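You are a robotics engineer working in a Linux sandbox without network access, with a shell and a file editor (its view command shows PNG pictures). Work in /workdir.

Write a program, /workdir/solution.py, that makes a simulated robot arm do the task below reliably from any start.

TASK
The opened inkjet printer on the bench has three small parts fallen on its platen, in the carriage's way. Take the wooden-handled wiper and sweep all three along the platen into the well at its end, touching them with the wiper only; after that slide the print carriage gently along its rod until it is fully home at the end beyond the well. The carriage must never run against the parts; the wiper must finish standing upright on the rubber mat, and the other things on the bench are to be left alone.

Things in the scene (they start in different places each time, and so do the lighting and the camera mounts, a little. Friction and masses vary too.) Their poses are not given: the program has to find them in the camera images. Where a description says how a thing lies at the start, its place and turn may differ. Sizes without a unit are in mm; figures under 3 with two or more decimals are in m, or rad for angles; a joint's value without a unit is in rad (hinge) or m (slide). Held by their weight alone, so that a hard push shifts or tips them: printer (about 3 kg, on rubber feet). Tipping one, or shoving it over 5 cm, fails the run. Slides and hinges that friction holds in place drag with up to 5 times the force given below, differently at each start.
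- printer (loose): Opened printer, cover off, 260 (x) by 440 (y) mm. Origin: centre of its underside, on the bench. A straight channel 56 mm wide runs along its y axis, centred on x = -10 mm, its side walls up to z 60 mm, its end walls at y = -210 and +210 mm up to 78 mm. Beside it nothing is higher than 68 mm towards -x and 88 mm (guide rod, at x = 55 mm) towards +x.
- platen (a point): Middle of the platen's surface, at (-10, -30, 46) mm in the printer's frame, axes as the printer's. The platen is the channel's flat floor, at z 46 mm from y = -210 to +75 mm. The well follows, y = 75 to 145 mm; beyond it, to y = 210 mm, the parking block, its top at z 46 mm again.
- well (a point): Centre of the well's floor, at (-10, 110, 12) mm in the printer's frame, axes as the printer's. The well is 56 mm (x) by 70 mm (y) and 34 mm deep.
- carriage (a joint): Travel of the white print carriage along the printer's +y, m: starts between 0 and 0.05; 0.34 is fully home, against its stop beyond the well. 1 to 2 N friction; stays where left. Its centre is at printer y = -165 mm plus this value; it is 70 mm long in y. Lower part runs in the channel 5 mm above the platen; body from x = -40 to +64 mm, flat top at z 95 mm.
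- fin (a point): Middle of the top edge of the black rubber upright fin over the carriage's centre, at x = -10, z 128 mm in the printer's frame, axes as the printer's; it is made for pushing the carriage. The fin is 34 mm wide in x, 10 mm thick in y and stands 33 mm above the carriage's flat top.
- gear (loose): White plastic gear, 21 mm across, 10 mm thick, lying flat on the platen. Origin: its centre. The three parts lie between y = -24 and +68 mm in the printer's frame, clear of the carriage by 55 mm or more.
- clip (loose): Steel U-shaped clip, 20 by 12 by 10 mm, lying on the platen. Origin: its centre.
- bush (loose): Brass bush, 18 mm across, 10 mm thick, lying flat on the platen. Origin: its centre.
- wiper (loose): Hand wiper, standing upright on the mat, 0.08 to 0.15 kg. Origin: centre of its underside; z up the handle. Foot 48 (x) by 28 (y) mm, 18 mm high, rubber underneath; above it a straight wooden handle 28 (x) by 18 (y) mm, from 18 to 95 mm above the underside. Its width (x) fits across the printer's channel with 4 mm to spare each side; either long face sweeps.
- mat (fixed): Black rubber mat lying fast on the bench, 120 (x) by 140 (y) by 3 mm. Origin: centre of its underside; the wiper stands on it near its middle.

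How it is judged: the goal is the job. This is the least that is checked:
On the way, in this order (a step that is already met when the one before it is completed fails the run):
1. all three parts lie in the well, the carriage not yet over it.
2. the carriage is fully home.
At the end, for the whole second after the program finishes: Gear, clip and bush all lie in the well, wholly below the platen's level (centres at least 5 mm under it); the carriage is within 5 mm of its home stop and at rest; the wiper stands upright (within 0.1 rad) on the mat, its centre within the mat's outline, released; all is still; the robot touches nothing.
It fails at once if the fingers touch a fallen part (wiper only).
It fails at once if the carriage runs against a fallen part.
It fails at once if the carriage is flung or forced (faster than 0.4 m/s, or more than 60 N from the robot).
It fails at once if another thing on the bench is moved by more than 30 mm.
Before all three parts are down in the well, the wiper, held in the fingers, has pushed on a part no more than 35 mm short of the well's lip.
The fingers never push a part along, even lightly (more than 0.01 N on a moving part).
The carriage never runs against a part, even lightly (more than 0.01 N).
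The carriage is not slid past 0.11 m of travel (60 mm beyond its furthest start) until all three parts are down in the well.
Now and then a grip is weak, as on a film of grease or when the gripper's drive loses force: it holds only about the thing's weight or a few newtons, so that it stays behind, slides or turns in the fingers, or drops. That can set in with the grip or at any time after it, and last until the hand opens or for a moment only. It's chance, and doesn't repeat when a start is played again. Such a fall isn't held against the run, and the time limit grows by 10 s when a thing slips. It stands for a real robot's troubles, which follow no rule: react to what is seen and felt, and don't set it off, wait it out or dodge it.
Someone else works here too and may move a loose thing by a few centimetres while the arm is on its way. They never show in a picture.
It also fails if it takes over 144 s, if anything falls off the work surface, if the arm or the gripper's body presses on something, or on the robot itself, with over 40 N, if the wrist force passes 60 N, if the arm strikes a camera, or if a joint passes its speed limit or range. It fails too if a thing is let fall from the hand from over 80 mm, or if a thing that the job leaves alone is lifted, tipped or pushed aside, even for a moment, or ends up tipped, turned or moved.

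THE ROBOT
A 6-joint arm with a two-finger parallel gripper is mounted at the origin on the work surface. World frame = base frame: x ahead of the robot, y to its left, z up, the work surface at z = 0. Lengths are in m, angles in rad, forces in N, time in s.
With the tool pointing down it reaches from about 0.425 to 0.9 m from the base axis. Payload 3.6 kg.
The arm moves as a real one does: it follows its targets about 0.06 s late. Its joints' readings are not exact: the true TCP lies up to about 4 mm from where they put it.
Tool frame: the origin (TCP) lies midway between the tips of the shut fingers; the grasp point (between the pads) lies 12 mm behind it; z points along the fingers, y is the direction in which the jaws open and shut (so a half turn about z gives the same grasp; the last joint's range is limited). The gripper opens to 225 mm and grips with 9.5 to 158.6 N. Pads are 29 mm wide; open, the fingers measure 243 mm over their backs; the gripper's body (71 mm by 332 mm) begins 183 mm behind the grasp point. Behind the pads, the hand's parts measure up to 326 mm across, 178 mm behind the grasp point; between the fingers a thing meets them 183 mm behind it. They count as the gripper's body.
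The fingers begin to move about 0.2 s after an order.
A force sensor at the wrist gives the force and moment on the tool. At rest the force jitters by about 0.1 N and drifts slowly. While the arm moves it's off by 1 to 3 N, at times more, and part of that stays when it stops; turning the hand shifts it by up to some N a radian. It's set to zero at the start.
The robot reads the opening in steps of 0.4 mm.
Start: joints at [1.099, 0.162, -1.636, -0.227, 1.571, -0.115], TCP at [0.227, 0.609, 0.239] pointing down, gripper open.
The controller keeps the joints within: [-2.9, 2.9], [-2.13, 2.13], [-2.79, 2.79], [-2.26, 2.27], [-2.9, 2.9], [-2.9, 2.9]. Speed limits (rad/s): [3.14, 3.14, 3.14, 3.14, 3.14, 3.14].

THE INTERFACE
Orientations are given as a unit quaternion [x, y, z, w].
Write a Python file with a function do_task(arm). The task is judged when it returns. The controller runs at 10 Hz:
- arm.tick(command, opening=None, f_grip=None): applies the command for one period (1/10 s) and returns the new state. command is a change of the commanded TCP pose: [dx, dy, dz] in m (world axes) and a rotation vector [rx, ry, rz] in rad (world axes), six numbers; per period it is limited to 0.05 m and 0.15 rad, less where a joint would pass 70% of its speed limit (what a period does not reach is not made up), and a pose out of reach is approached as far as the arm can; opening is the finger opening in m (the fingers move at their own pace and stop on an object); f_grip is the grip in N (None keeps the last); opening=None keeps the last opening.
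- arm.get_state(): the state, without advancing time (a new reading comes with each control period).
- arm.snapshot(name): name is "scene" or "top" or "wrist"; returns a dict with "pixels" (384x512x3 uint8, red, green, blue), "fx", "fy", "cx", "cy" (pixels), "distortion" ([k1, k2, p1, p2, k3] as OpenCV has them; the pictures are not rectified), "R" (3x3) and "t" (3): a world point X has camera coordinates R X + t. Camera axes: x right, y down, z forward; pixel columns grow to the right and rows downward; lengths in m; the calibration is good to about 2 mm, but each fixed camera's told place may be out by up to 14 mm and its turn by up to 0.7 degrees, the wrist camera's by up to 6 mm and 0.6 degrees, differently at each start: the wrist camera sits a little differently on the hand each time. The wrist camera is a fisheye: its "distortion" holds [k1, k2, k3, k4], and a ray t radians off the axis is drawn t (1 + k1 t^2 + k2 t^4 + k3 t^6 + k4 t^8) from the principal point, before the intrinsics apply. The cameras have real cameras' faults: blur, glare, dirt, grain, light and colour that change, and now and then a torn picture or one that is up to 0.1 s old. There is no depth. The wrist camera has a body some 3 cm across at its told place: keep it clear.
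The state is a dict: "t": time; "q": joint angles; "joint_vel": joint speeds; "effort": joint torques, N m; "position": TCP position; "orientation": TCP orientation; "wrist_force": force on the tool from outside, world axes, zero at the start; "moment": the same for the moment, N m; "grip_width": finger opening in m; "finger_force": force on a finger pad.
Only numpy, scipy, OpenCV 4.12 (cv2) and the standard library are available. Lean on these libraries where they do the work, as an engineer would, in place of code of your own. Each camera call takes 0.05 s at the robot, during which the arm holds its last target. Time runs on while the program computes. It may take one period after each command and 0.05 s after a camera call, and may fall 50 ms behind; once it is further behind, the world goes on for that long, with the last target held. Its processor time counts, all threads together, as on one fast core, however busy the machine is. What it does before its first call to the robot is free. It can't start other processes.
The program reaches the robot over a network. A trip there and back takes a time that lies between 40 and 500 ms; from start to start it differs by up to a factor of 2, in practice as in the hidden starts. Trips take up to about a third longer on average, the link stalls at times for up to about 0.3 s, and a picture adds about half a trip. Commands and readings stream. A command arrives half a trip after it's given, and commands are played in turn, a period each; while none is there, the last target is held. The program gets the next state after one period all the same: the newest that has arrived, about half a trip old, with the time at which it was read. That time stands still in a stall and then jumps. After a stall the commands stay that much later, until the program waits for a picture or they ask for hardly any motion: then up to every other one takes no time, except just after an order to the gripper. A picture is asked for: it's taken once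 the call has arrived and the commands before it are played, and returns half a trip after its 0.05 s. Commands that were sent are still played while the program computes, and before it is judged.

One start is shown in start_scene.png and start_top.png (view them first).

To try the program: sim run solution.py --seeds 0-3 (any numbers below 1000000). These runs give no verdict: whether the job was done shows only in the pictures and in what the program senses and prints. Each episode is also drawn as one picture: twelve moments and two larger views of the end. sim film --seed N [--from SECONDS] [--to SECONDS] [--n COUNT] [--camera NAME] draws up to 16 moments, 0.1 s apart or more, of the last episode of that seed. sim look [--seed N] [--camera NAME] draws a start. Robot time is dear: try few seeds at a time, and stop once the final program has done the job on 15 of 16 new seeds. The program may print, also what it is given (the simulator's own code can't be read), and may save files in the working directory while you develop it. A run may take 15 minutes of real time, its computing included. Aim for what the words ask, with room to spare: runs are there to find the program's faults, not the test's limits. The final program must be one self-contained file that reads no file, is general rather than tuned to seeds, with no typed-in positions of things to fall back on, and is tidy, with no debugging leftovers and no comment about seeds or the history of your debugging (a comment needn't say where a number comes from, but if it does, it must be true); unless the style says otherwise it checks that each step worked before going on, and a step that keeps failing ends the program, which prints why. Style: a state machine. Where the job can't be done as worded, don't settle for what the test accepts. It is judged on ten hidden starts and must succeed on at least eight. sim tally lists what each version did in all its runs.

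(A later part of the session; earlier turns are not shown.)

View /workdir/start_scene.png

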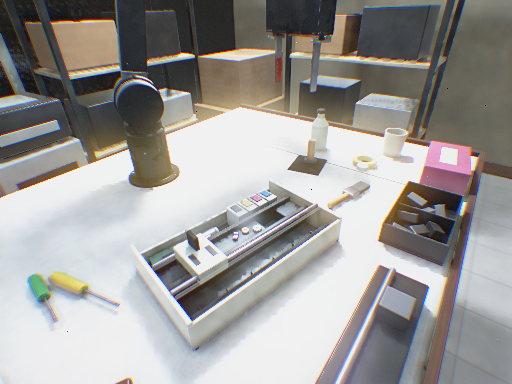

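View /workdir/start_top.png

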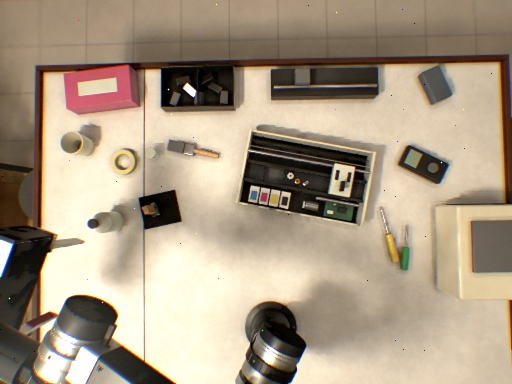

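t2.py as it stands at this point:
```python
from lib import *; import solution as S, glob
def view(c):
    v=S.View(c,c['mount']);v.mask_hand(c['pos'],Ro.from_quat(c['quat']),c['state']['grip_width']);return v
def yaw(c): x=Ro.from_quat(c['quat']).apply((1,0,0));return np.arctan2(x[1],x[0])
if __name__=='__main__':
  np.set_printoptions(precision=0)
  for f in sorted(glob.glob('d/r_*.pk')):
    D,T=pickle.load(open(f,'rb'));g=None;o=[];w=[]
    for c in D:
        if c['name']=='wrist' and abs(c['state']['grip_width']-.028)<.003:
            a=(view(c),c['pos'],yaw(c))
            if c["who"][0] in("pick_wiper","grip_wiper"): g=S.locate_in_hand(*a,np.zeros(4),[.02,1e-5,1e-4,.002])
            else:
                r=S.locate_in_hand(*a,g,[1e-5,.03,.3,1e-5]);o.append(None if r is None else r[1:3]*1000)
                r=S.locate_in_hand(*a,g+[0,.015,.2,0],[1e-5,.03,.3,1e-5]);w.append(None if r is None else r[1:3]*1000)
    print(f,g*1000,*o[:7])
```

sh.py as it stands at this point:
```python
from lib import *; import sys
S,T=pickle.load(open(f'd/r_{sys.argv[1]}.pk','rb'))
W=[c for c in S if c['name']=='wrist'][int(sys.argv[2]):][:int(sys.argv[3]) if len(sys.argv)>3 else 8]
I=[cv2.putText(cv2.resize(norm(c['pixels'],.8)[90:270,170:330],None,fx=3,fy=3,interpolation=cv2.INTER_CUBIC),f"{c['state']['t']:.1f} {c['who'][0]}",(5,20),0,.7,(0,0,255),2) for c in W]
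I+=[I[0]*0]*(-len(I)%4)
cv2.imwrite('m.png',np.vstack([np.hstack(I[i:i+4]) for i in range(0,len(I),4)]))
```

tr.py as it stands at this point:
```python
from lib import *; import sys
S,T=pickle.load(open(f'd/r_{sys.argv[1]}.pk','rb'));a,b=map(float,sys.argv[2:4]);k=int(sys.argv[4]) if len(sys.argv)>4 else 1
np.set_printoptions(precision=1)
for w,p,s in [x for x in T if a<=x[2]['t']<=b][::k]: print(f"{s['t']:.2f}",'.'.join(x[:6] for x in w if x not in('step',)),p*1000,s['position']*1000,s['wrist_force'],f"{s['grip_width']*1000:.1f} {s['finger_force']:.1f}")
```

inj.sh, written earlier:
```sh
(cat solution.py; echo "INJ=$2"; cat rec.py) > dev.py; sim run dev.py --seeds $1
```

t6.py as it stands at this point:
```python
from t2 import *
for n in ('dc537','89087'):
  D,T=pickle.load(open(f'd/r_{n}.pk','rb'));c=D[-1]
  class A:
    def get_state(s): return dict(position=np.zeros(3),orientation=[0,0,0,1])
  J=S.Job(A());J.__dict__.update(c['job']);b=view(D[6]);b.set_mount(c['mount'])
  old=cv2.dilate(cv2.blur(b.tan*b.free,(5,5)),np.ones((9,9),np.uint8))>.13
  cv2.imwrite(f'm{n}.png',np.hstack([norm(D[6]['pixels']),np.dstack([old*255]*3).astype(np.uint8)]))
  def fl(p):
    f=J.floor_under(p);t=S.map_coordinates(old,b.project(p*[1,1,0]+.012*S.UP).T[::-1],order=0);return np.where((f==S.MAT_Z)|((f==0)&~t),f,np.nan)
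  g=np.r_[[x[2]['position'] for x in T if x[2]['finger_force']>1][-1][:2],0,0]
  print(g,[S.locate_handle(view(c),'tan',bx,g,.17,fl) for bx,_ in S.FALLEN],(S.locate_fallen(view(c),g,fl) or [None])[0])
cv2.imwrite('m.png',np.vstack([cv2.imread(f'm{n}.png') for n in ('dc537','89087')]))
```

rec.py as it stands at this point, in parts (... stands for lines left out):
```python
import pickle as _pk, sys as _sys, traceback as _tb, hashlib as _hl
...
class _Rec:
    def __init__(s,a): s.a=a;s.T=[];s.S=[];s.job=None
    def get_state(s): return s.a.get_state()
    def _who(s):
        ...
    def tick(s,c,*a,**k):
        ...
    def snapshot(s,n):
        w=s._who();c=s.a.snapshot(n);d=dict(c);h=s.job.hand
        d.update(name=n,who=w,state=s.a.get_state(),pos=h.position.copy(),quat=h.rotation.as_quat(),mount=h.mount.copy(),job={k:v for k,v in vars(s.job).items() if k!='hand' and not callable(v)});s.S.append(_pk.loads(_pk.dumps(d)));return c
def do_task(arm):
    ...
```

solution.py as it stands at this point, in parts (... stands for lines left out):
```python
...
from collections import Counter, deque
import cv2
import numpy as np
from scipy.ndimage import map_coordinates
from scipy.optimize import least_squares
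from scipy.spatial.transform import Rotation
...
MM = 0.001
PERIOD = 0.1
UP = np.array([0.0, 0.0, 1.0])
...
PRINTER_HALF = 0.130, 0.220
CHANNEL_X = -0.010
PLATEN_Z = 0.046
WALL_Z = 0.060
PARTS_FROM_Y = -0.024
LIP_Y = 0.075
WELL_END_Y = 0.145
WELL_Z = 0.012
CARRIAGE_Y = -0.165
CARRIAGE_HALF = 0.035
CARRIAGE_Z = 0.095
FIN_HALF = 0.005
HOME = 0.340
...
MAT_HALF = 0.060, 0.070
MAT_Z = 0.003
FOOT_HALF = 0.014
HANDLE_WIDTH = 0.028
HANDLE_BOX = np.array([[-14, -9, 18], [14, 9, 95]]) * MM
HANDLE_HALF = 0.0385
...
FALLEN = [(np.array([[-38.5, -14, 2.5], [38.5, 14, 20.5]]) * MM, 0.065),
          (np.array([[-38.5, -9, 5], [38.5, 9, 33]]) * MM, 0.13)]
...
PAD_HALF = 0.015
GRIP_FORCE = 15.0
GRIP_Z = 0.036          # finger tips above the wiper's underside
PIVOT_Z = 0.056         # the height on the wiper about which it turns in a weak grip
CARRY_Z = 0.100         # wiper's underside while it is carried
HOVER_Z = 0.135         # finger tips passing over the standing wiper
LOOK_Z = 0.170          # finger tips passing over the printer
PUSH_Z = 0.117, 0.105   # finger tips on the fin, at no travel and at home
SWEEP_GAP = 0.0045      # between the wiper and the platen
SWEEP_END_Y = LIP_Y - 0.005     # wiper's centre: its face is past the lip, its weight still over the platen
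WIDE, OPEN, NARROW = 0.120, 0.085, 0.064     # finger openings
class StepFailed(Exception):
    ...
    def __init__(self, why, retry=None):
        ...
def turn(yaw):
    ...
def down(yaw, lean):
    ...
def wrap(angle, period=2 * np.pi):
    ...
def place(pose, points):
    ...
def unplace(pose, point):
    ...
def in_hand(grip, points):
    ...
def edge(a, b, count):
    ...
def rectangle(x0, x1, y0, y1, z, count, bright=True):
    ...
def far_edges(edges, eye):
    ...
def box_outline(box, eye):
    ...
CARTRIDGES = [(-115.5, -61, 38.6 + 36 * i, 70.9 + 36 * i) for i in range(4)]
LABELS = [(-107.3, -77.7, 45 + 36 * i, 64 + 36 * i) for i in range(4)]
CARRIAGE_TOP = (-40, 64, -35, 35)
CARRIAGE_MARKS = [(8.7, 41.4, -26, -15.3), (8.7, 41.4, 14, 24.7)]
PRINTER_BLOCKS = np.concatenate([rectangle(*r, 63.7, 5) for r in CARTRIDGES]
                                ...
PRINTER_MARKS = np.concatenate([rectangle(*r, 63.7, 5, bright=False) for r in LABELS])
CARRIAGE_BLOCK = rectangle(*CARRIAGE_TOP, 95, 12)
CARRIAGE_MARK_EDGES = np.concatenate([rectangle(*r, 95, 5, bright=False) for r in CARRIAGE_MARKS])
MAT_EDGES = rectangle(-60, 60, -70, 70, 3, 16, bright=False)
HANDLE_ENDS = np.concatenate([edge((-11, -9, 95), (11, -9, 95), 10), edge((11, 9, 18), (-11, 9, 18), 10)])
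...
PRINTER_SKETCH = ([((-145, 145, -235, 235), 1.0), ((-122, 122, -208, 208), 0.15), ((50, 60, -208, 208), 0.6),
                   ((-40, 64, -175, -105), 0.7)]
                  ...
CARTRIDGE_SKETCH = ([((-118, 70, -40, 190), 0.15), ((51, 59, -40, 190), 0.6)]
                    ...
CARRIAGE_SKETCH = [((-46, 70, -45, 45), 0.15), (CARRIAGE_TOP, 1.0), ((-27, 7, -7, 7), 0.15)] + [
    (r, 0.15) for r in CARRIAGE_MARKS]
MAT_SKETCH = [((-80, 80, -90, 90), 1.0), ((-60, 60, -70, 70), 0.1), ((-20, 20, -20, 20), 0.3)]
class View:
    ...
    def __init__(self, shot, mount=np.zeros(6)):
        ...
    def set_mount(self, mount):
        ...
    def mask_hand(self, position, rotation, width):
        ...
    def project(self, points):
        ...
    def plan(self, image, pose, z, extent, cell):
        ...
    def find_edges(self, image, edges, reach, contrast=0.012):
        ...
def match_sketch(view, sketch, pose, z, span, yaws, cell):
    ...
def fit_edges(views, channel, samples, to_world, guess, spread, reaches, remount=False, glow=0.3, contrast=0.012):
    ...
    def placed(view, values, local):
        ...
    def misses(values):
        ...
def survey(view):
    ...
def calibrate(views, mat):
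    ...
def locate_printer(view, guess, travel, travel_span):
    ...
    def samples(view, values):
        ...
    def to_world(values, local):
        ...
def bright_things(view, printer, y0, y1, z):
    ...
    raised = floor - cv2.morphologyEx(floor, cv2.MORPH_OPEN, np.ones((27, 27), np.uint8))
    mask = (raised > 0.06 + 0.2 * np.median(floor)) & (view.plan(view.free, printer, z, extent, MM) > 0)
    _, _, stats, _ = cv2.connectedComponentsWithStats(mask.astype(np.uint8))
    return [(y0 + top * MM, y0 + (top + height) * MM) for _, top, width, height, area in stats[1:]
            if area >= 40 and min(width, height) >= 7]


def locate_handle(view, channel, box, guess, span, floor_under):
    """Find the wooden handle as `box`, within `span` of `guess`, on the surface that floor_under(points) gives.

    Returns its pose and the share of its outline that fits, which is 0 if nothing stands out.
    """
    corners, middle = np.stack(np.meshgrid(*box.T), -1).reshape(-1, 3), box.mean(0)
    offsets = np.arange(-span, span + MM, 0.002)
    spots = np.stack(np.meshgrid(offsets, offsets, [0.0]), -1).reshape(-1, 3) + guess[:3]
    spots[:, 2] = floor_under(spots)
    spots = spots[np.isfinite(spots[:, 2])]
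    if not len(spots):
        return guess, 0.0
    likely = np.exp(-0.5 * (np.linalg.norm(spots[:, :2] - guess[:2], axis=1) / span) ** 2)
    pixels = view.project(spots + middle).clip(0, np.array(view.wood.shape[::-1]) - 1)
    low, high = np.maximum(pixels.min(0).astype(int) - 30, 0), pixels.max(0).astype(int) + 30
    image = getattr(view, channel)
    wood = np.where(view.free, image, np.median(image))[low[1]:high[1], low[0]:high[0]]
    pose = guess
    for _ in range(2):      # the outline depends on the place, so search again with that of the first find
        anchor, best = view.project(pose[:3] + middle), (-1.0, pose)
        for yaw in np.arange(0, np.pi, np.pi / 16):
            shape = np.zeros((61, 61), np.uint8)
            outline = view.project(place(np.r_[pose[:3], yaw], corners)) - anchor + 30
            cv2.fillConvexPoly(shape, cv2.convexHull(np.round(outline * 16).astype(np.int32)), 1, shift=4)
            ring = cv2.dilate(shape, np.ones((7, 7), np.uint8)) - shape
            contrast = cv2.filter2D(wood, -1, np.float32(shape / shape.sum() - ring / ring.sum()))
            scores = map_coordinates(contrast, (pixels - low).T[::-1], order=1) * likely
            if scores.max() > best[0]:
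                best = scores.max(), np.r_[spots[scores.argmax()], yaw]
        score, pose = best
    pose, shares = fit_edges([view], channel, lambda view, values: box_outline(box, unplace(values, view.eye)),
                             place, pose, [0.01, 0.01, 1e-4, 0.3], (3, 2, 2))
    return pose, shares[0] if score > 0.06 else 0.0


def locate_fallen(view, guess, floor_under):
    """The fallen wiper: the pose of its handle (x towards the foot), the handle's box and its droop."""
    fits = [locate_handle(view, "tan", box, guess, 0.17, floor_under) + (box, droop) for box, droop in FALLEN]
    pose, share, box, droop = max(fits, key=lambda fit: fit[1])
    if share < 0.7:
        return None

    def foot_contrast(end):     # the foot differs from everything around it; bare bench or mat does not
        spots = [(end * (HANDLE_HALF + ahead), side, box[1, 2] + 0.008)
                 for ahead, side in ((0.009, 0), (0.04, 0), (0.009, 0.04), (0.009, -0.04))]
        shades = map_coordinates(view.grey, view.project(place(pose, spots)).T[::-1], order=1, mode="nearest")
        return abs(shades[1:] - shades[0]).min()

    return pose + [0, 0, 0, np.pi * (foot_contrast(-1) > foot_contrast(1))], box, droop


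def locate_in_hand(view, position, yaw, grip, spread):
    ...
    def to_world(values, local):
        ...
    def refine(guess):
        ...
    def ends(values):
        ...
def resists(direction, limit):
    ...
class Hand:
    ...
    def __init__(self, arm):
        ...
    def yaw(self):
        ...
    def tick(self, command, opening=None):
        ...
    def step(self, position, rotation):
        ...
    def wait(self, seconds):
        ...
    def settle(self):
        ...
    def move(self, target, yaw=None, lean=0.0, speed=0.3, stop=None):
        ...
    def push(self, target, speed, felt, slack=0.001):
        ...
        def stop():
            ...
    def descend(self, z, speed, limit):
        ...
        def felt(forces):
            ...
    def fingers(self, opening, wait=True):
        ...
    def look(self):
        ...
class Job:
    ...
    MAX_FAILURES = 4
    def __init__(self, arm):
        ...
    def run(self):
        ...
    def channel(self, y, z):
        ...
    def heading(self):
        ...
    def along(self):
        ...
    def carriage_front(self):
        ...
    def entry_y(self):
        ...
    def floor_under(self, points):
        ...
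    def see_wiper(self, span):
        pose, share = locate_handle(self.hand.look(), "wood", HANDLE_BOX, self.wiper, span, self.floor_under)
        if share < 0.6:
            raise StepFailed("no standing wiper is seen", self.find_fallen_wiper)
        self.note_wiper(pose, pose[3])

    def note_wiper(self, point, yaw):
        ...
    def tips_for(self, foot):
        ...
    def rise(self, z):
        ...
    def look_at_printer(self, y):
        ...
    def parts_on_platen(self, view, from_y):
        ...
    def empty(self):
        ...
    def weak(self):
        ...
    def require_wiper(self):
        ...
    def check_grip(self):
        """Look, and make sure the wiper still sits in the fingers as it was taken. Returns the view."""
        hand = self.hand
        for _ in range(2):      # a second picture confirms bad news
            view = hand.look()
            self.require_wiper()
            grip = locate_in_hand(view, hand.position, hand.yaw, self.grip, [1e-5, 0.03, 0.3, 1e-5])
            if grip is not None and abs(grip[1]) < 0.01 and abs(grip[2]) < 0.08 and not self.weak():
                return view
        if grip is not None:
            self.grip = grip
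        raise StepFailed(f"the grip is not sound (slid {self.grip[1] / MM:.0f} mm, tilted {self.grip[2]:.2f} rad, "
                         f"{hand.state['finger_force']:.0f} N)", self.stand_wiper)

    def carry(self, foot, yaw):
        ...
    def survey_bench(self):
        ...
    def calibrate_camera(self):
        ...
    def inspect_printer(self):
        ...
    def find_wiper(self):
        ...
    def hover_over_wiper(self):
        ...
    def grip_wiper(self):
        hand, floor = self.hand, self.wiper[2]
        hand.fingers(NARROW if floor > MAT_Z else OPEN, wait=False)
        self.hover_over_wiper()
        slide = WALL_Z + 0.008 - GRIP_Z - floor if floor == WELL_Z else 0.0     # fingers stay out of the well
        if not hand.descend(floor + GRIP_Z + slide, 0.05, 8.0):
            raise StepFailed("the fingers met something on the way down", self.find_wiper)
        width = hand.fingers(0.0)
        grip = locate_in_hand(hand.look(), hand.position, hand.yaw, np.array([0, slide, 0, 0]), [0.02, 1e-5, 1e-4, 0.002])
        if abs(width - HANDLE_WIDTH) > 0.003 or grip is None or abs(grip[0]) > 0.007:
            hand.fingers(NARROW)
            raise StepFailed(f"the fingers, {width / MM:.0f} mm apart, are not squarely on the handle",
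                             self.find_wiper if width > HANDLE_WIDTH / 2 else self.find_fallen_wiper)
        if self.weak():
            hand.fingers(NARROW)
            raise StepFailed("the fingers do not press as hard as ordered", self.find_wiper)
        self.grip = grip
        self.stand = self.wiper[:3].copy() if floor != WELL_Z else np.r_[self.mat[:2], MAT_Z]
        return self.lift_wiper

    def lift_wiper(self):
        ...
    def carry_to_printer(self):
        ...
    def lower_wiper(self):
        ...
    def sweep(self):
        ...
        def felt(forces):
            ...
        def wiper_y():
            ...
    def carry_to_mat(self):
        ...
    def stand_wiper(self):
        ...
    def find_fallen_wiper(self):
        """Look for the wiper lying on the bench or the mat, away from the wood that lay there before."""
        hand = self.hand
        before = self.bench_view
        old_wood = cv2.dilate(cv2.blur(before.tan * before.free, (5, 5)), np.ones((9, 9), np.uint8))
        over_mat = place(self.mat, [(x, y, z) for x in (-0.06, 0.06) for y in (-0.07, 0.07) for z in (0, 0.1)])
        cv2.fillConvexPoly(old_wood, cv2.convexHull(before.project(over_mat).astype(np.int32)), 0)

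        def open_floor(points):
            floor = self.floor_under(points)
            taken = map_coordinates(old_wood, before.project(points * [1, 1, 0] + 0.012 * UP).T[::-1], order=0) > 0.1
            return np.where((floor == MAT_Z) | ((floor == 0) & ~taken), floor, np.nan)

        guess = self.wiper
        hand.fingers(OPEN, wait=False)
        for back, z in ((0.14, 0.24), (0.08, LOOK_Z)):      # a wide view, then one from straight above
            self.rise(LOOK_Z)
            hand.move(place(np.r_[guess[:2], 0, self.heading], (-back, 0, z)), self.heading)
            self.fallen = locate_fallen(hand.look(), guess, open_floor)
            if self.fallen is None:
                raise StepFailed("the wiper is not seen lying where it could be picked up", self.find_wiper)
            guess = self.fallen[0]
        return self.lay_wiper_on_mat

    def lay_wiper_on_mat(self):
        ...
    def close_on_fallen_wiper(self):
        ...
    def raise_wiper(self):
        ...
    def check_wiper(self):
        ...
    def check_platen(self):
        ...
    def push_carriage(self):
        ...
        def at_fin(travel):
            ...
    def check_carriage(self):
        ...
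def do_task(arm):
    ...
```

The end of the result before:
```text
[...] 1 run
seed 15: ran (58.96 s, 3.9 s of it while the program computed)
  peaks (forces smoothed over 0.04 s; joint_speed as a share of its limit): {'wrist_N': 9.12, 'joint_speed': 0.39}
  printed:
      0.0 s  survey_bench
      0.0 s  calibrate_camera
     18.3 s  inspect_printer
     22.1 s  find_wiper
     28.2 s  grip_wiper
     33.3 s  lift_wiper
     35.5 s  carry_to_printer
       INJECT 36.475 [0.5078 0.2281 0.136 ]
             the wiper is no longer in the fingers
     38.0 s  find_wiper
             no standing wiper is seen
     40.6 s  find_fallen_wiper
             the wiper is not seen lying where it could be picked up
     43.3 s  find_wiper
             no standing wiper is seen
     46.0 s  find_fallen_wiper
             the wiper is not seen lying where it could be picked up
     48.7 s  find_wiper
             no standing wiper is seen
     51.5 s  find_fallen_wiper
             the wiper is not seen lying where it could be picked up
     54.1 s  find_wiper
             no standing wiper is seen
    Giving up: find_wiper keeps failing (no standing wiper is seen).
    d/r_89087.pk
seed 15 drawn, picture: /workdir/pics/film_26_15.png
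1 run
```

```bash
cd /workdir; cat > t6.py <<'E'
from t2 import *
import sys
I=[]
for n in sys.argv[1:]:
  D,T=pickle.load(open(f'd/r_{n}.pk','rb'))
  for c in [c for c in D if c['who'][0]=='find_fallen_wiper'][:2]:
    class A:
      def get_state(s): return dict(position=np.zeros(3),orientation=[0,0,0,1])
    J=S.Job(A());J.__dict__.update(c['job']);v=view(c)
    def fl(p): f=J.floor_under(p);return np.where(f<.004,f,np.nan)
    im=cv2.resize(np.hstack([norm(c['pixels'],.8)[:270,150:360],np.dstack([np.clip(v.tan*600,0,255).astype(np.uint8)[:270,150:360]]*3)]),None,fx=2,fy=2,interpolation=cv2.INTER_CUBIC)
    for (bx,_),col in zip(S.FALLEN,((0,0,255),(0,255,0))):
        p,sh=S.locate_handle(v,'tan',bx,J.wiper,.17,fl);print(n,J.wiper,p,sh)
        for u in v.project(S.place(p,S.box_outline(bx,S.unplace(p,v.eye))[:,0])): cv2.circle(im,tuple(((u+[60,0])*2+1).astype(int)),0,col,-1)
    I.append(im)
cv2.imwrite('m.png',np.vstack([np.hstack(I[:2]),np.hstack(I[-2:])]))
E
sed -i 's/^from t2 import \*/from t2 import *\nimport __main__; __main__.View=S.View/' t6.py; sed -i "s/if k!='hand' and not callable(v)/if k not in('hand','bench_view')/" rec.py; python3 t6.py dc537 89087
```

View /workdir/m.png

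```text
Traceback (most recent call last):
  File "/workdir/t6.py", line 6, in <module>
    D,T=pickle.load(open(f'd/r_{n}.pk','rb'))
        ~~~~~~~~~~~^^^^^^^^^^^^^^^^^^^^^^^^^^
ModuleNotFoundError: No module named 'program'
```

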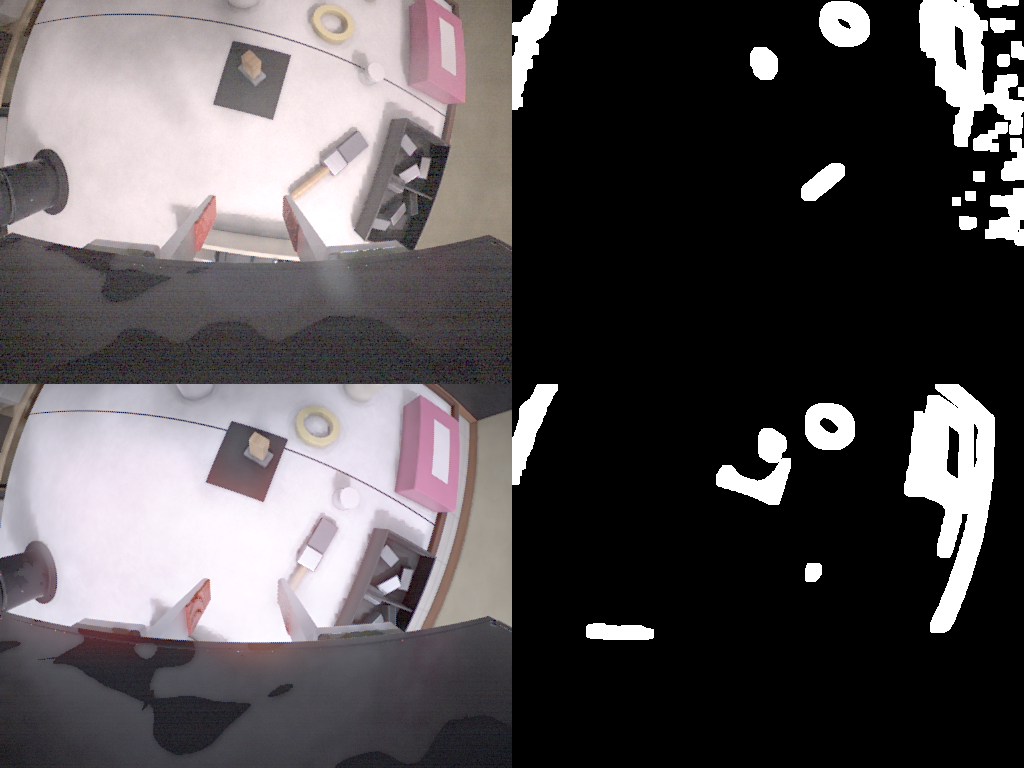

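```bash
cd /workdir; sed -i "1a import sys,solution; sys.modules['program']=solution" lib.py; python3 t6.py dc537 89087
```

View /workdir/m.png

```text
dc537 [ 0.4811  0.357   0.003  -0.1993] [0.6054 0.2905 0.     2.5771] 0.4791666666666667
dc537 [ 0.4811  0.357   0.003  -0.1993] [ 0.6001  0.2931 -0.      2.6583] 0.625
dc537 [ 0.4811  0.357   0.003  -0.1993] [ 0.6067  0.2925 -0.      2.6732] 0.5625
dc537 [ 0.4811  0.357   0.003  -0.1993] [ 0.6001  0.2934 -0.      2.6438] 0.625
89087 [ 0.5086  0.243   0.     -0.1974] [ 0.652   0.2026 -0.      1.3837] 0.4375
89087 [ 0.5086  0.243   0.     -0.1974] [ 0.6564  0.211  -0.      1.395 ] 0.6666666666666666
89087 [ 0.5086  0.243   0.     -0.1974] [ 0.6524  0.2029 -0.      1.3705] 0.4375
89087 [ 0.5086  0.243   0.     -0.1974] [ 0.6565  0.2107 -0.      1.3874] 0.6666666666666666
```

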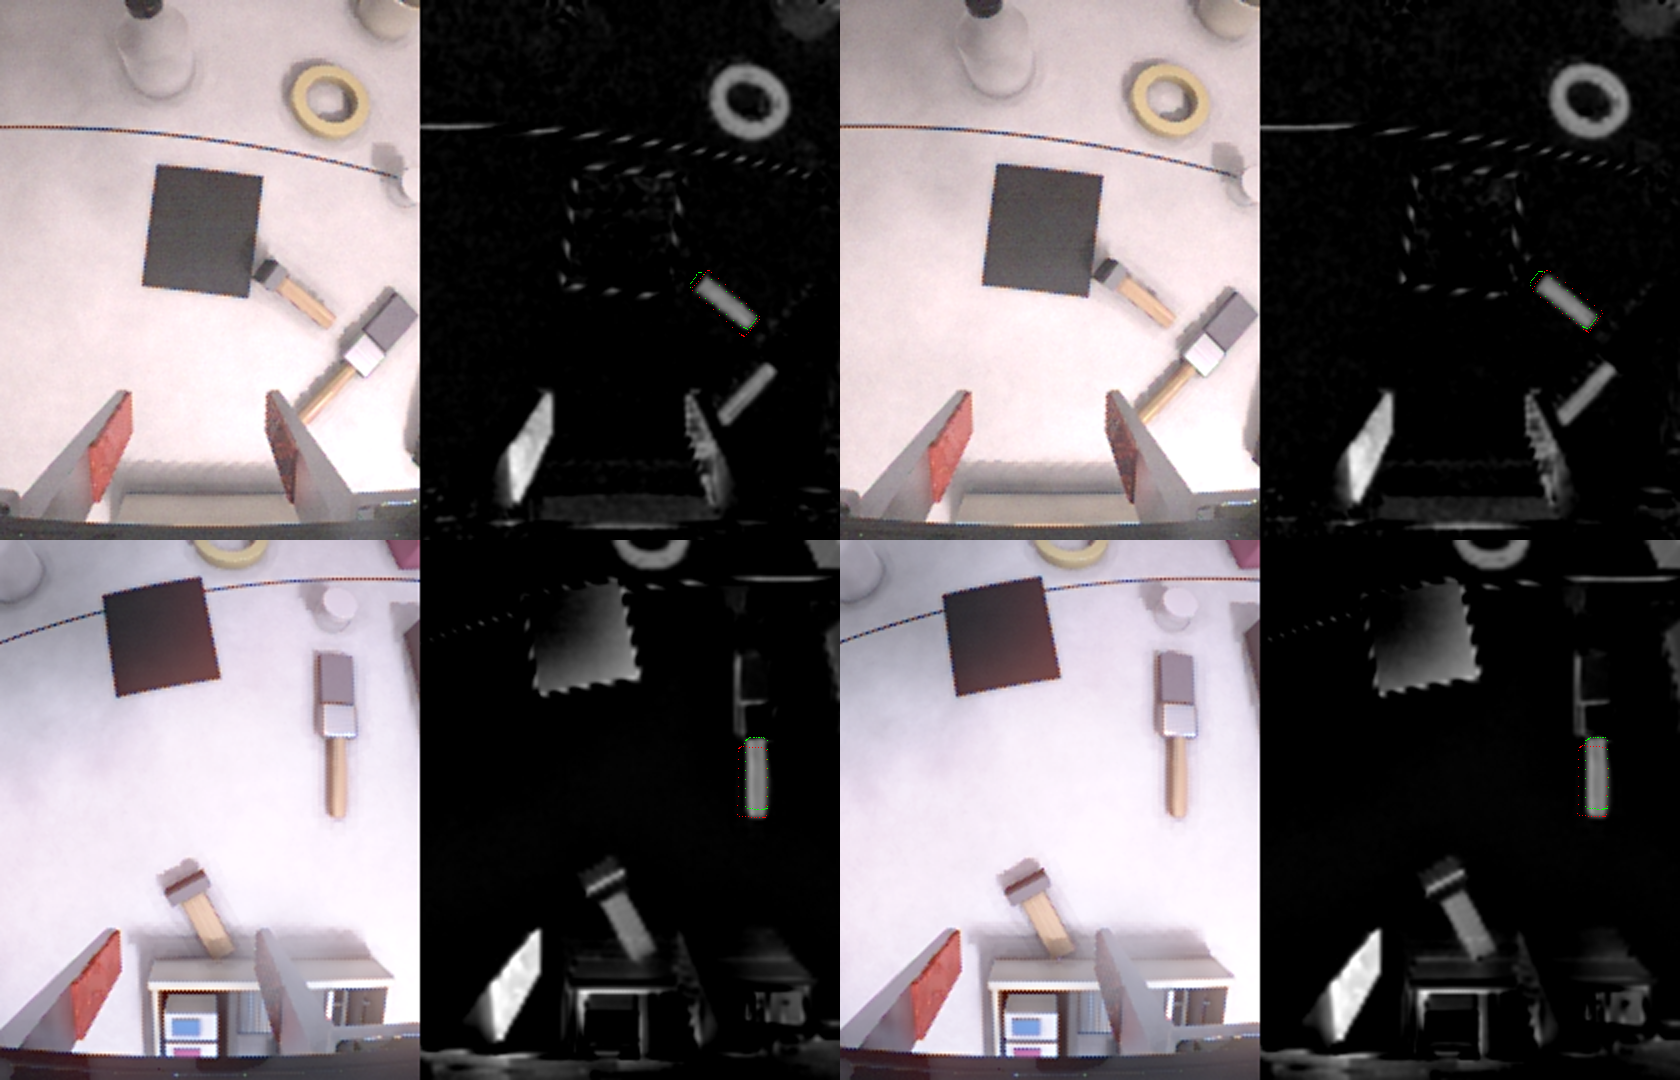

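```bash
cd /workdir; python3 - <<'E'
s=open('solution.py').read()
def R(a,b,n=1):
    global s
    assert s.count(a)>=1,a
    s=s.replace(a,b)
R("def locate_fallen(view, guess, floor_under):","def locate_fallen(view, guess, span, floor_under, least_share):")
R("guess, 0.17, floor_under)","guess, span, floor_under)")
R("    if share < 0.7:\n","    if share < least_share:\n")
R("for back, z in ((0.14, 0.24), (0.08, LOOK_Z)):      # a wide view, then one from straight above","for back, z, span, least in ((0.14, 0.24, 0.17, 0.25), (0.08, LOOK_Z, 0.04, 0.5)):    # wide, then from above")
R("locate_fallen(hand.look(), guess, open_floor)","locate_fallen(hand.look(), guess, span, open_floor, least)")
R('''        pose, share = locate_handle(self.hand.look(), "wood", HANDLE_BOX, self.wiper, span, self.floor_under)
        if share < 0.6:
            raise StepFailed("no standing wiper is seen", self.find_fallen_wiper)
        self.note_wiper(pose, pose[3])
''','''        for _ in range(2):
            pose, share = locate_handle(self.hand.look(), "wood", HANDLE_BOX, self.wiper, span, self.floor_under)
            if share > 0.6:
                return self.note_wiper(pose, pose[3])
        raise StepFailed("no standing wiper is seen", None if self.grip is None else self.find_fallen_wiper)
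''')
open('solution.py','w').write(s)
E
bash inj.sh 14 "('carry_to_printer',False,1,4)"; bash inj.sh 15 "('carry_to_printer',False,11,4)"
```

```text
seed 14: ran (64.76 s, 2.35 s of it while the program computed)
  peaks (forces smoothed over 0.04 s; joint_speed as a share of its limit): {'wrist_N': 7.29, 'joint_speed': 0.42}
  printed:
      0.0 s  survey_bench
      0.0 s  calibrate_camera
     19.4 s  inspect_printer
     23.2 s  find_wiper
     29.8 s  grip_wiper
     35.4 s  lift_wiper
     37.8 s  carry_to_printer
       INJECT 37.775 [0.4784 0.3563 0.136 ]
             the wiper is no longer in the fingers
     39.1 s  find_wiper
     44.4 s  grip_wiper
     49.9 s  lift_wiper
     52.4 s  carry_to_printer
     58.3 s  lower_wiper
             there is no room for the wiper between the carriage and the parts
     58.3 s  carry_to_printer
     59.9 s  lower_wiper
             there is no room for the wiper between the carriage and the parts
     59.9 s  carry_to_printer
     61.3 s  lower_wiper
             there is no room for the wiper between the carriage and the parts
     61.3 s  carry_to_printer
     62.9 s  lower_wiper
             there is no room for the wiper between the carriage and the parts
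    Giving up: lower_wiper keeps failing (there is no room for the wiper between the carriage and the parts).
    d/r_dc537.pk
seed 14 drawn, picture: /workdir/pics/film_27_14.png
1 run
seed 15: stopped at 99.22 s: the force at the wrist passed 60 N (99.22 s, 3.92 s of it while the program computed)
  peaks (forces smoothed over 0.04 s; joint_speed as a share of its limit): {'wrist_N': 64.53, 'joint_speed': 0.39}
  printed:
      0.0 s  survey_bench
      0.0 s  calibrate_camera
     18.2 s  inspect_printer
     22.2 s  find_wiper
     28.3 s  grip_wiper
     33.5 s  lift_wiper
     35.8 s  carry_to_printer
       INJECT 36.725 [0.5076 0.2279 0.136 ]
             the wiper is no longer in the fingers
     38.2 s  find_wiper
             no standing wiper is seen
     42.2 s  find_fallen_wiper
     47.9 s  lay_wiper_on_mat
     62.0 s  raise_wiper
     82.6 s  find_wiper
             no standing wiper is seen
     88.5 s  find_fallen_wiper
     94.2 s  lay_wiper_on_mat
    d/r_89087.pk
seed 15 drawn, picture: /workdir/pics/film_28_15.png
1 run
```

```bash
cd /workdir; python3 sh.py dc537 14 4; cp m.png m2.png; python3 tr.py 89087 50 83 6; python3 tr.py 89087 97 100 2; sim film --seed 15 --from 52 --to 84 --n 16 --camera wrist; python3 - <<'E'
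from t2 import *
D,T=pickle.load(open('d/r_dc537.pk','rb'))
for c in D[-4:]:
    j=c['job'];print(j['travel'],j['first_part_y'],S.unplace(j['printer'],c['pos']),np.ravel(S.bright_things(view(c),j['printer'],S.unplace(j['printer'],c['pos'])[1]+.012,.072,.053)),j['grip'])
D,T=pickle.load(open('d/r_89087.pk','rb'))
for c in D[-6:]: print(c['who'][0],c['job']['fallen'])
E
```

View /workdir/m2.png

```text
50.02 lay_wi.descen.push.move.tick [660.2 207.9 101.2] [662.3 209.  135.9] [-0.5  0.1  0.9] 64.1 0.0
50.55 lay_wi.descen.push.wait.tick [660.2 207.9  90. ] [660.6 208.6  95.3] [ 0.8  0.3 -1.4] 64.1 0.0
51.22 lay_wi.descen.push.move.tick [660.2 207.9  71. ] [660.8 208.6  89.2] [-0.   0.2  1.8] 64.1 0.0
51.81 lay_wi.descen.push.move.tick [660.2 207.9  48.1] [660.2 208.5  66.7] [-0.1  0.4  0.2] 64.1 0.0
52.39 lay_wi.descen.push.move.tick [660.2 207.9  25.2] [660.4 208.   44.4] [-0.5 -0.4  0.7] 64.1 0.0
52.95 lay_wi.descen.push.wait.tick [660.2 207.9  10. ] [660.4 208.   23.2] [0.  0.2 0.6] 64.1 0.0
53.55 lay_wi.close_.finger.wait.tick [660.2 207.9  10. ] [660.1 208.   10.1] [-0.3  0.   0.4] 64.1 0.0
54.19 lay_wi.close_.finger.wait.tick [660.2 207.9  10. ] [660.1 208.   10.2] [0.  0.2 0.3] 37.2 0.0
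54.78 lay_wi.close_.wait.tick [660.2 207.9  10. ] [660.1 208.   10.2] [-0.3  0.2  0.9] 18.8 15.0
55.34 lay_wi.rise.move.tick [660.2 207.9  54. ] [660.1 208.2  10.2] [-0.3 -0.4  0.7] 18.8 15.0
55.98 lay_wi.rise.move.tick [660.2 207.9 116.3] [660.  208.1  51.4] [ 0.2  0.  -0. ] 18.8 15.0
56.55 lay_wi.move.tick [623.6 253.  120. ] [660.6 208.3 113.8] [ 0.5 -0.5  1.1] 18.8 15.0
57.21 lay_wi.move.tick [568.6 320.7 120. ] [623.  254.5 120.9] [ 0.1  0.5 -0.1] 18.8 15.0
57.81 lay_wi.move.tick [513.7 388.4 120. ] [567.8 322.3 120.5] [ 0.3  0.8 -1.2] 18.8 15.0
58.37 lay_wi.descen.push.move.tick [495.4 411.  107.6] [516.7 385.3 120.5] [ 0.4 -0.2  0.5] 18.8 15.0
59.00 lay_wi.descen.push.move.tick [495.4 411.   77.9] [495.9 412.1 111.3] [-0.7 -0.4 -0.5] 18.8 15.0
59.60 lay_wi.descen.push.move.tick [495.4 411.   48.2] [495.4 411.4  78.4] [ 0.   0.1 -0.3] 18.8 15.0
60.19 lay_wi.descen.push.move.tick [495.4 411.   18.5] [495.4 411.4  49.1] [-0.  -0.1 -0.2] 18.8 15.0
60.79 lay_wi.descen.push.wait.tick [495.4 411.   16. ] [495.3 411.4  19.4] [ 0.3  0.2 -1.7] 18.8 15.0
61.37 lay_wi.finger.wait.tick [495.4 411.   16. ] [495.3 411.4  16.3] [-0.2  0.1 -0.3] 18.8 15.0
61.96 lay_wi.finger.wait.tick [495.4 411.   16. ] [495.6 411.   16.3] [-0.1  0.3  0.3] 62.7 0.0
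62.57 raise_.move.tick [495.4 411.   40. ] [495.5 410.9  16.3] [ 1.3  1.1 -0.1] 64.1 0.0
63.21 raise_.move.tick [495.4 411.   40. ] [497.7 412.1  42.3] [-0.2  1.5  0.7] 64.1 0.0
63.80 raise_.move.tick [495.4 411.   40. ] [499.8 412.4  46.7] [-0.4  0.5  1.9] 64.1 0.0
64.39 raise_.move.tick [495.4 411.   40. ] [500.  411.6  45.2] [-0.4 -0.5  2.2] 64.1 0.0
65.00 raise_.settle.wait.tick [495.4 411.   40. ] [498.5 411.1  43.3] [-0.2 -1.2  1. ] 64.1 0.0
65.58 raise_.descen.push.move.tick [495.4 411.   34.4] [495.7 411.2  40.6] [-0.3 -0.4  1.5] 64.1 0.0
66.21 raise_.descen.push.move.tick [495.4 411.   23.3] [493.3 410.9  32. ] [-0.2 -0.5  1.2] 64.1 0.0
66.77 raise_.close_.finger.tick [495.4 411.   23.3] [495.2 411.2  22.9] [-0.3 -0.3  1.3] 64.1 0.0
67.40 raise_.close_.finger.wait.tick [495.4 411.   23.3] [495.6 410.8  23.1] [-0.3 -0.1  1.6] 61.2 0.0
67.99 raise_.close_.finger.wait.tick [495.4 411.   23.3] [495.6 410.9  23.2] [-1.2 -1.3  2.9] 17.7 15.0
68.59 raise_.rise.move.tick [495.4 411.   46. ] [495.6 410.9  23.2] [-1.  -1.4  2.6] 17.7 15.0
69.15 raise_.move.tick [495.4 411.   81.8] [504.  411.8  59.1] [-0.6 -0.8  0.7] 17.7 15.0
69.79 raise_.move.tick [495.4 411.  100.2] [496.3 409.4  85.5] [-1.4 -1.3 -0.8] 17.7 15.0
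70.34 raise_.move.tick [495.4 411.  122.2] [496.2 409.5 101.8] [ 0.4 -0.1  0.5] 17.7 15.0
70.97 raise_.move.tick [495.4 411.  135. ] [496.7 409.6 124. ] [-0.2 -0.5 -1.1] 17.7 15.0
71.57 raise_.move.tick [495.4 411.  135. ] [497.2 410.3 137.9] [-0.6  0.5 -0.6] 17.7 15.0
72.17 raise_.move.tick [495.4 411.  135. ] [496.8 410.7 137. ] [ 0.4 -0.1 -0.7] 17.7 15.0
72.79 raise_.move.tick [495.4 411.  135. ] [496.8 410.7 136.9] [ 1.1 -0.8  0.2] 17.7 15.0
73.33 raise_.move.tick [495.4 411.  135. ] [496.8 410.6 136.9] [ 1.2 -2.2 -0.8] 17.7 15.0
74.02 raise_.move.tick [495.4 411.  135. ] [496.6 410.7 136.9] [-0.2 -2.7 -0.6] 17.7 15.0
74.60 raise_.move.tick [495.4 411.  135. ] [496.6 410.6 136.9] [-0.7 -2.4 -0.6] 17.7 15.0
75.20 raise_.move.tick [495.4 411.  135. ] [496.  411.7 134.1] [-1.5 -1.6  0.2] 17.7 15.0
75.81 raise_.move.tick [495.4 411.  135. ] [497.4 411.8 138.8] [-1.3 -3.  -0.2] 17.7 15.0
76.39 raise_.settle.wait.tick [495.4 411.  135. ] [497.3 411.4 138. ] [-1.  -3.5 -1.4] 17.3 15.0
77.01 raise_.settle.wait.tick [495.4 411.  135. ] [496.5 411.6 137.3] [-0.5 -1.2  3.6] 17.3 15.0
77.53 raise_.settle.wait.tick [495.4 411.  135. ] [496.5 411.6 137.2] [-0.4 -0.8  4.9] 17.3 15.0
78.20 raise_.descen.push.move.tick [495.4 411.  132. ] [496.4 411.6 137.2] [-0.4 -0.9  4.7] 17.3 15.0
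78.78 raise_.descen.push.move.tick [495.4 411.   96.3] [496.8 413.8 131.3] [ 1.2  5.  15.9] 17.0 15.0
79.41 raise_.descen.push.move.tick [495.4 411.  131.3] [495.9 411.4 101.4] [-0.8 -2.3 -2.1] 0.4 0.0
80.02 raise_.finger.wait.tick [495.4 411.  131.3] [494.7 410.9 131. ] [-1.  -2.1 -0.6] 0.4 0.0
80.62 raise_.finger.wait.tick [495.4 411.  131.3] [496.5 410.7 132.4] [-0.9 -2.  -0.5] 63.7 0.0
81.16 raise_.move.tick [495.4 411.  135. ] [496.5 410.5 134.1] [-0.3 -2.1 -0.9] 64.1 0.0
81.78 raise_.move.tick [495.4 411.  135. ] [498.2 408.5 135.8] [-0.8 -2.2  0.4] 64.1 0.0
82.42 raise_.move.tick [495.4 411.  135. ] [498.  408.5 135.9] [-0.  -2.5 -0.8] 64.1 0.0
97.10 lay_wi.descen.push.wait.tick [524.4 523.6  90. ] [525.2 523.5  90.7] [-0.6  0.2 -0.6] 64.1 0.0
97.28 lay_wi.descen.push.move.tick [524.4 523.6  82. ] [525.2 523.6  90.8] [-0.4  0.3  0.3] 64.1 0.0
97.52 lay_wi.descen.push.move.tick [524.4 523.6  74. ] [525.2 523.6  90.8] [-0.2  0.2  0.6] 64.1 0.0
97.71 lay_wi.descen.push.move.tick [524.4 523.6  66. ] [525.5 523.8  85.9] [ 0.1 -0.2  0.5] 64.1 0.0
97.87 lay_wi.descen.push.move.tick [524.4 523.6  58. ] [525.3 523.6  78.9] [-0.7 -0.2  0.4] 64.1 0.0
98.12 lay_wi.descen.push.move.tick [524.4 523.6  50. ] [525.2 523.6  68.7] [-0.4  0.   0.6] 64.1 0.0
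98.28 lay_wi.descen.push.move.tick [524.4 523.6  42. ] [525.2 523.6  62.4] [-0.1  0.2  0.6] 64.1 0.0
98.50 lay_wi.descen.push.move.tick [524.4 523.6  34. ] [525.2 523.6  53.4] [-0.7  0.5  0.2] 64.1 0.0
98.70 lay_wi.descen.push.move.tick [524.4 523.6  26. ] [525.1 523.7  45.4] [-1.1  0.9  0.6] 64.1 0.0
98.92 lay_wi.descen.push.move.tick [524.4 523.6  18. ] [525.1 523.8  36.7] [-0.1  0.5  0.6] 64.1 0.0
picture: /workdir/pics/part_1_15.png
0.047890660543515165 -0.03864246128974036 [-0.01   -0.0604  0.136 ] [-0.0484 -0.0214 -0.0194  0.0016  0.0096  0.0366  0.0436  0.0646] [ 0.0001 -0.      0.      0.0001]
0.047890660543515165 -0.04879813697406121 [-0.01   -0.0655  0.136 ] [-0.0535 -0.0305 -0.0195  0.0015 -0.0015  0.0055  0.0095  0.0355  0.0435  0.0635] [ 0.0001 -0.      0.      0.0001]
0.047890660543515165 -0.0531767479903657 [-0.01   -0.0676  0.136 ] [-0.0556 -0.0336 -0.0196  0.0014  0.0094  0.0364  0.0444  0.0644] [ 0.0001 -0.      0.      0.0001]
0.047890660543515165 -0.05575085498180746 [-0.01   -0.0689  0.136 ] [-0.0569 -0.0339 -0.0189  0.0011  0.0101  0.0361  0.0441  0.0641] [ 0.0001 -0.      0.      0.0001]
find_fallen_wiper None
find_fallen_wiper (array([0.6542, 0.2024, 0.    , 1.3994]), array([[-0.0385, -0.009 ,  0.005 ],
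       [ 0.0385,  0.009 ,  0.033 ]]), 0.13)
find_wiper (array([ 0.659 ,  0.202 , -0.    ,  1.3798]), array([[-0.0385, -0.009 ,  0.005 ],
       [ 0.0385,  0.009 ,  0.033 ]]), 0.13)
find_wiper (array([ 0.659 ,  0.202 , -0.    ,  1.3798]), array([[-0.0385, -0.009 ,  0.005 ],
       [ 0.0385,  0.009 ,  0.033 ]]), 0.13)
find_fallen_wiper (array([ 0.659 ,  0.202 , -0.    ,  1.3798]), array([[-0.0385, -0.009 ,  0.005 ],
       [ 0.0385,  0.009 ,  0.033 ]]), 0.13)
find_fallen_wiper (array([0.5234, 0.5251, 0.    , 4.4826]), array([[-0.0385, -0.009 ,  0.005 ],
       [ 0.0385,  0.009 ,  0.033 ]]), 0.13)
```

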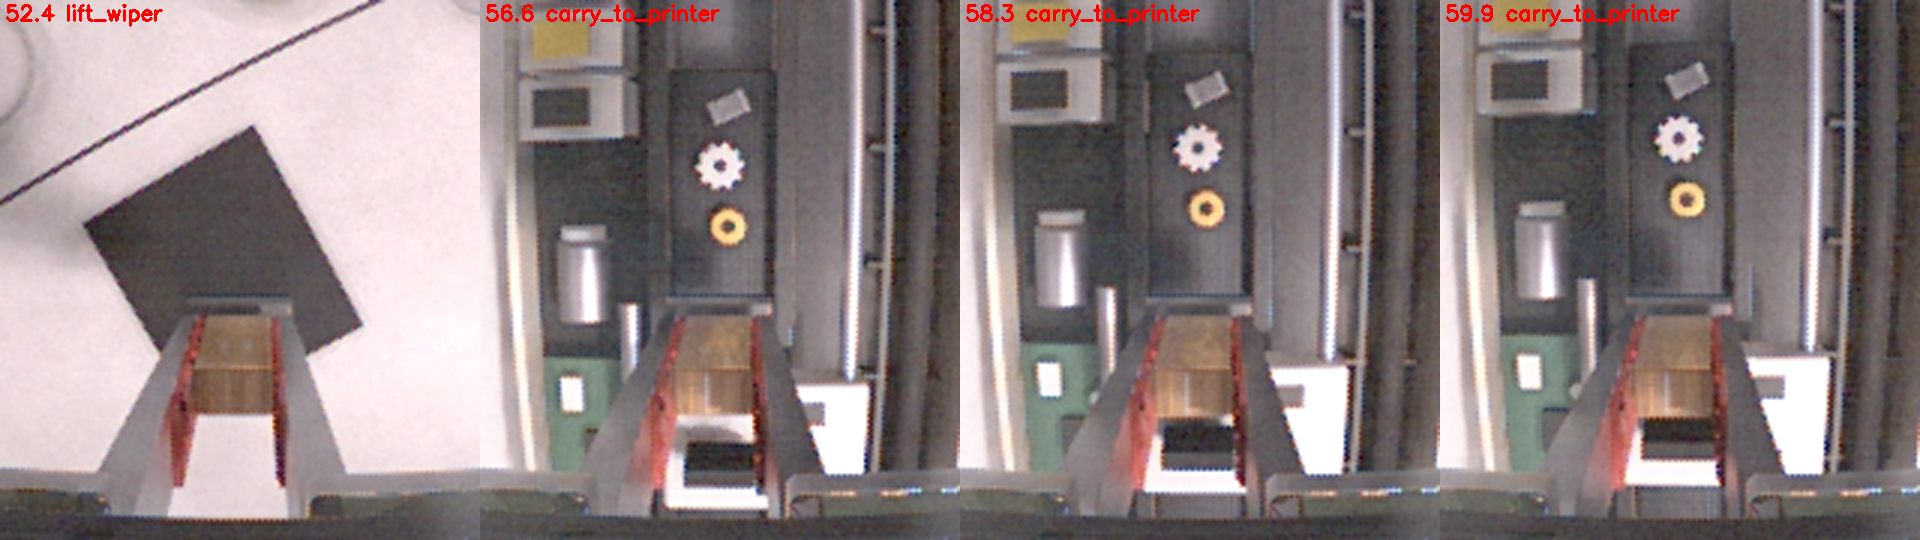

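```bash
cd /workdir; cat > t7.py <<'E'
from t2 import *
I=[]
for f in sorted(glob.glob('d/r_*.pk')):
  D,T=pickle.load(open(f,'rb'));seen=set()
  for c in D:
    w=c['who'][0]
    if w in('inspect_printer','check_platen','carry_to_printer','carry_wiper') and c['name']=='wrist' and (w not in seen):
        j=c['job'];P=np.r_[j['printer'][:2],0,j['printer'][3]]
        if abs(S.unplace(P,c['pos'])[1])>.15: continue
        seen.add(w);v=view(c);P,q=S.locate_printer(v,P,j['travel'],.04 if 'carry' not in w else 0)
        y0=-.13+q+.015 if 'carry' not in w else S.unplace(P,c['pos'])[1]+.012
        I.append((w,v.plan(v.grey,P,.053,(-.036,.016,y0,.072),.001),v.plan(v.free,P,.053,(-.036,.016,y0,.072),.001),y0))
pickle.dump(I,open('d/platen.pk','wb'))
T=[]
for w,g,fr,y0 in I:
    t=np.zeros((190,56),np.uint8);t[:len(g),:53]=(np.clip(g*fr,0,1)**.7*255)[::-1];T.append(cv2.resize(t,None,fx=2,fy=2))
T+=[T[0]*0]*(-len(T)%16)
cv2.imwrite('m.png',np.vstack([np.hstack(T[i:i+16]) for i in range(0,len(T),16)]))
D,T=pickle.load(open('d/r_89087.pk','rb'));b=view(D[6]);c=[c for c in D if c['who'][0]=='find_fallen_wiper'][0]
cv2.imwrite('m2.png',np.hstack([norm(D[6]['pixels']),np.dstack([np.clip(b.tan*b.free*1000,0,255).astype(np.uint8)]*3),norm(c['pixels'])]))
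E
python3 t7.py
```

View /workdir/m.png

View /workdir/m2.png

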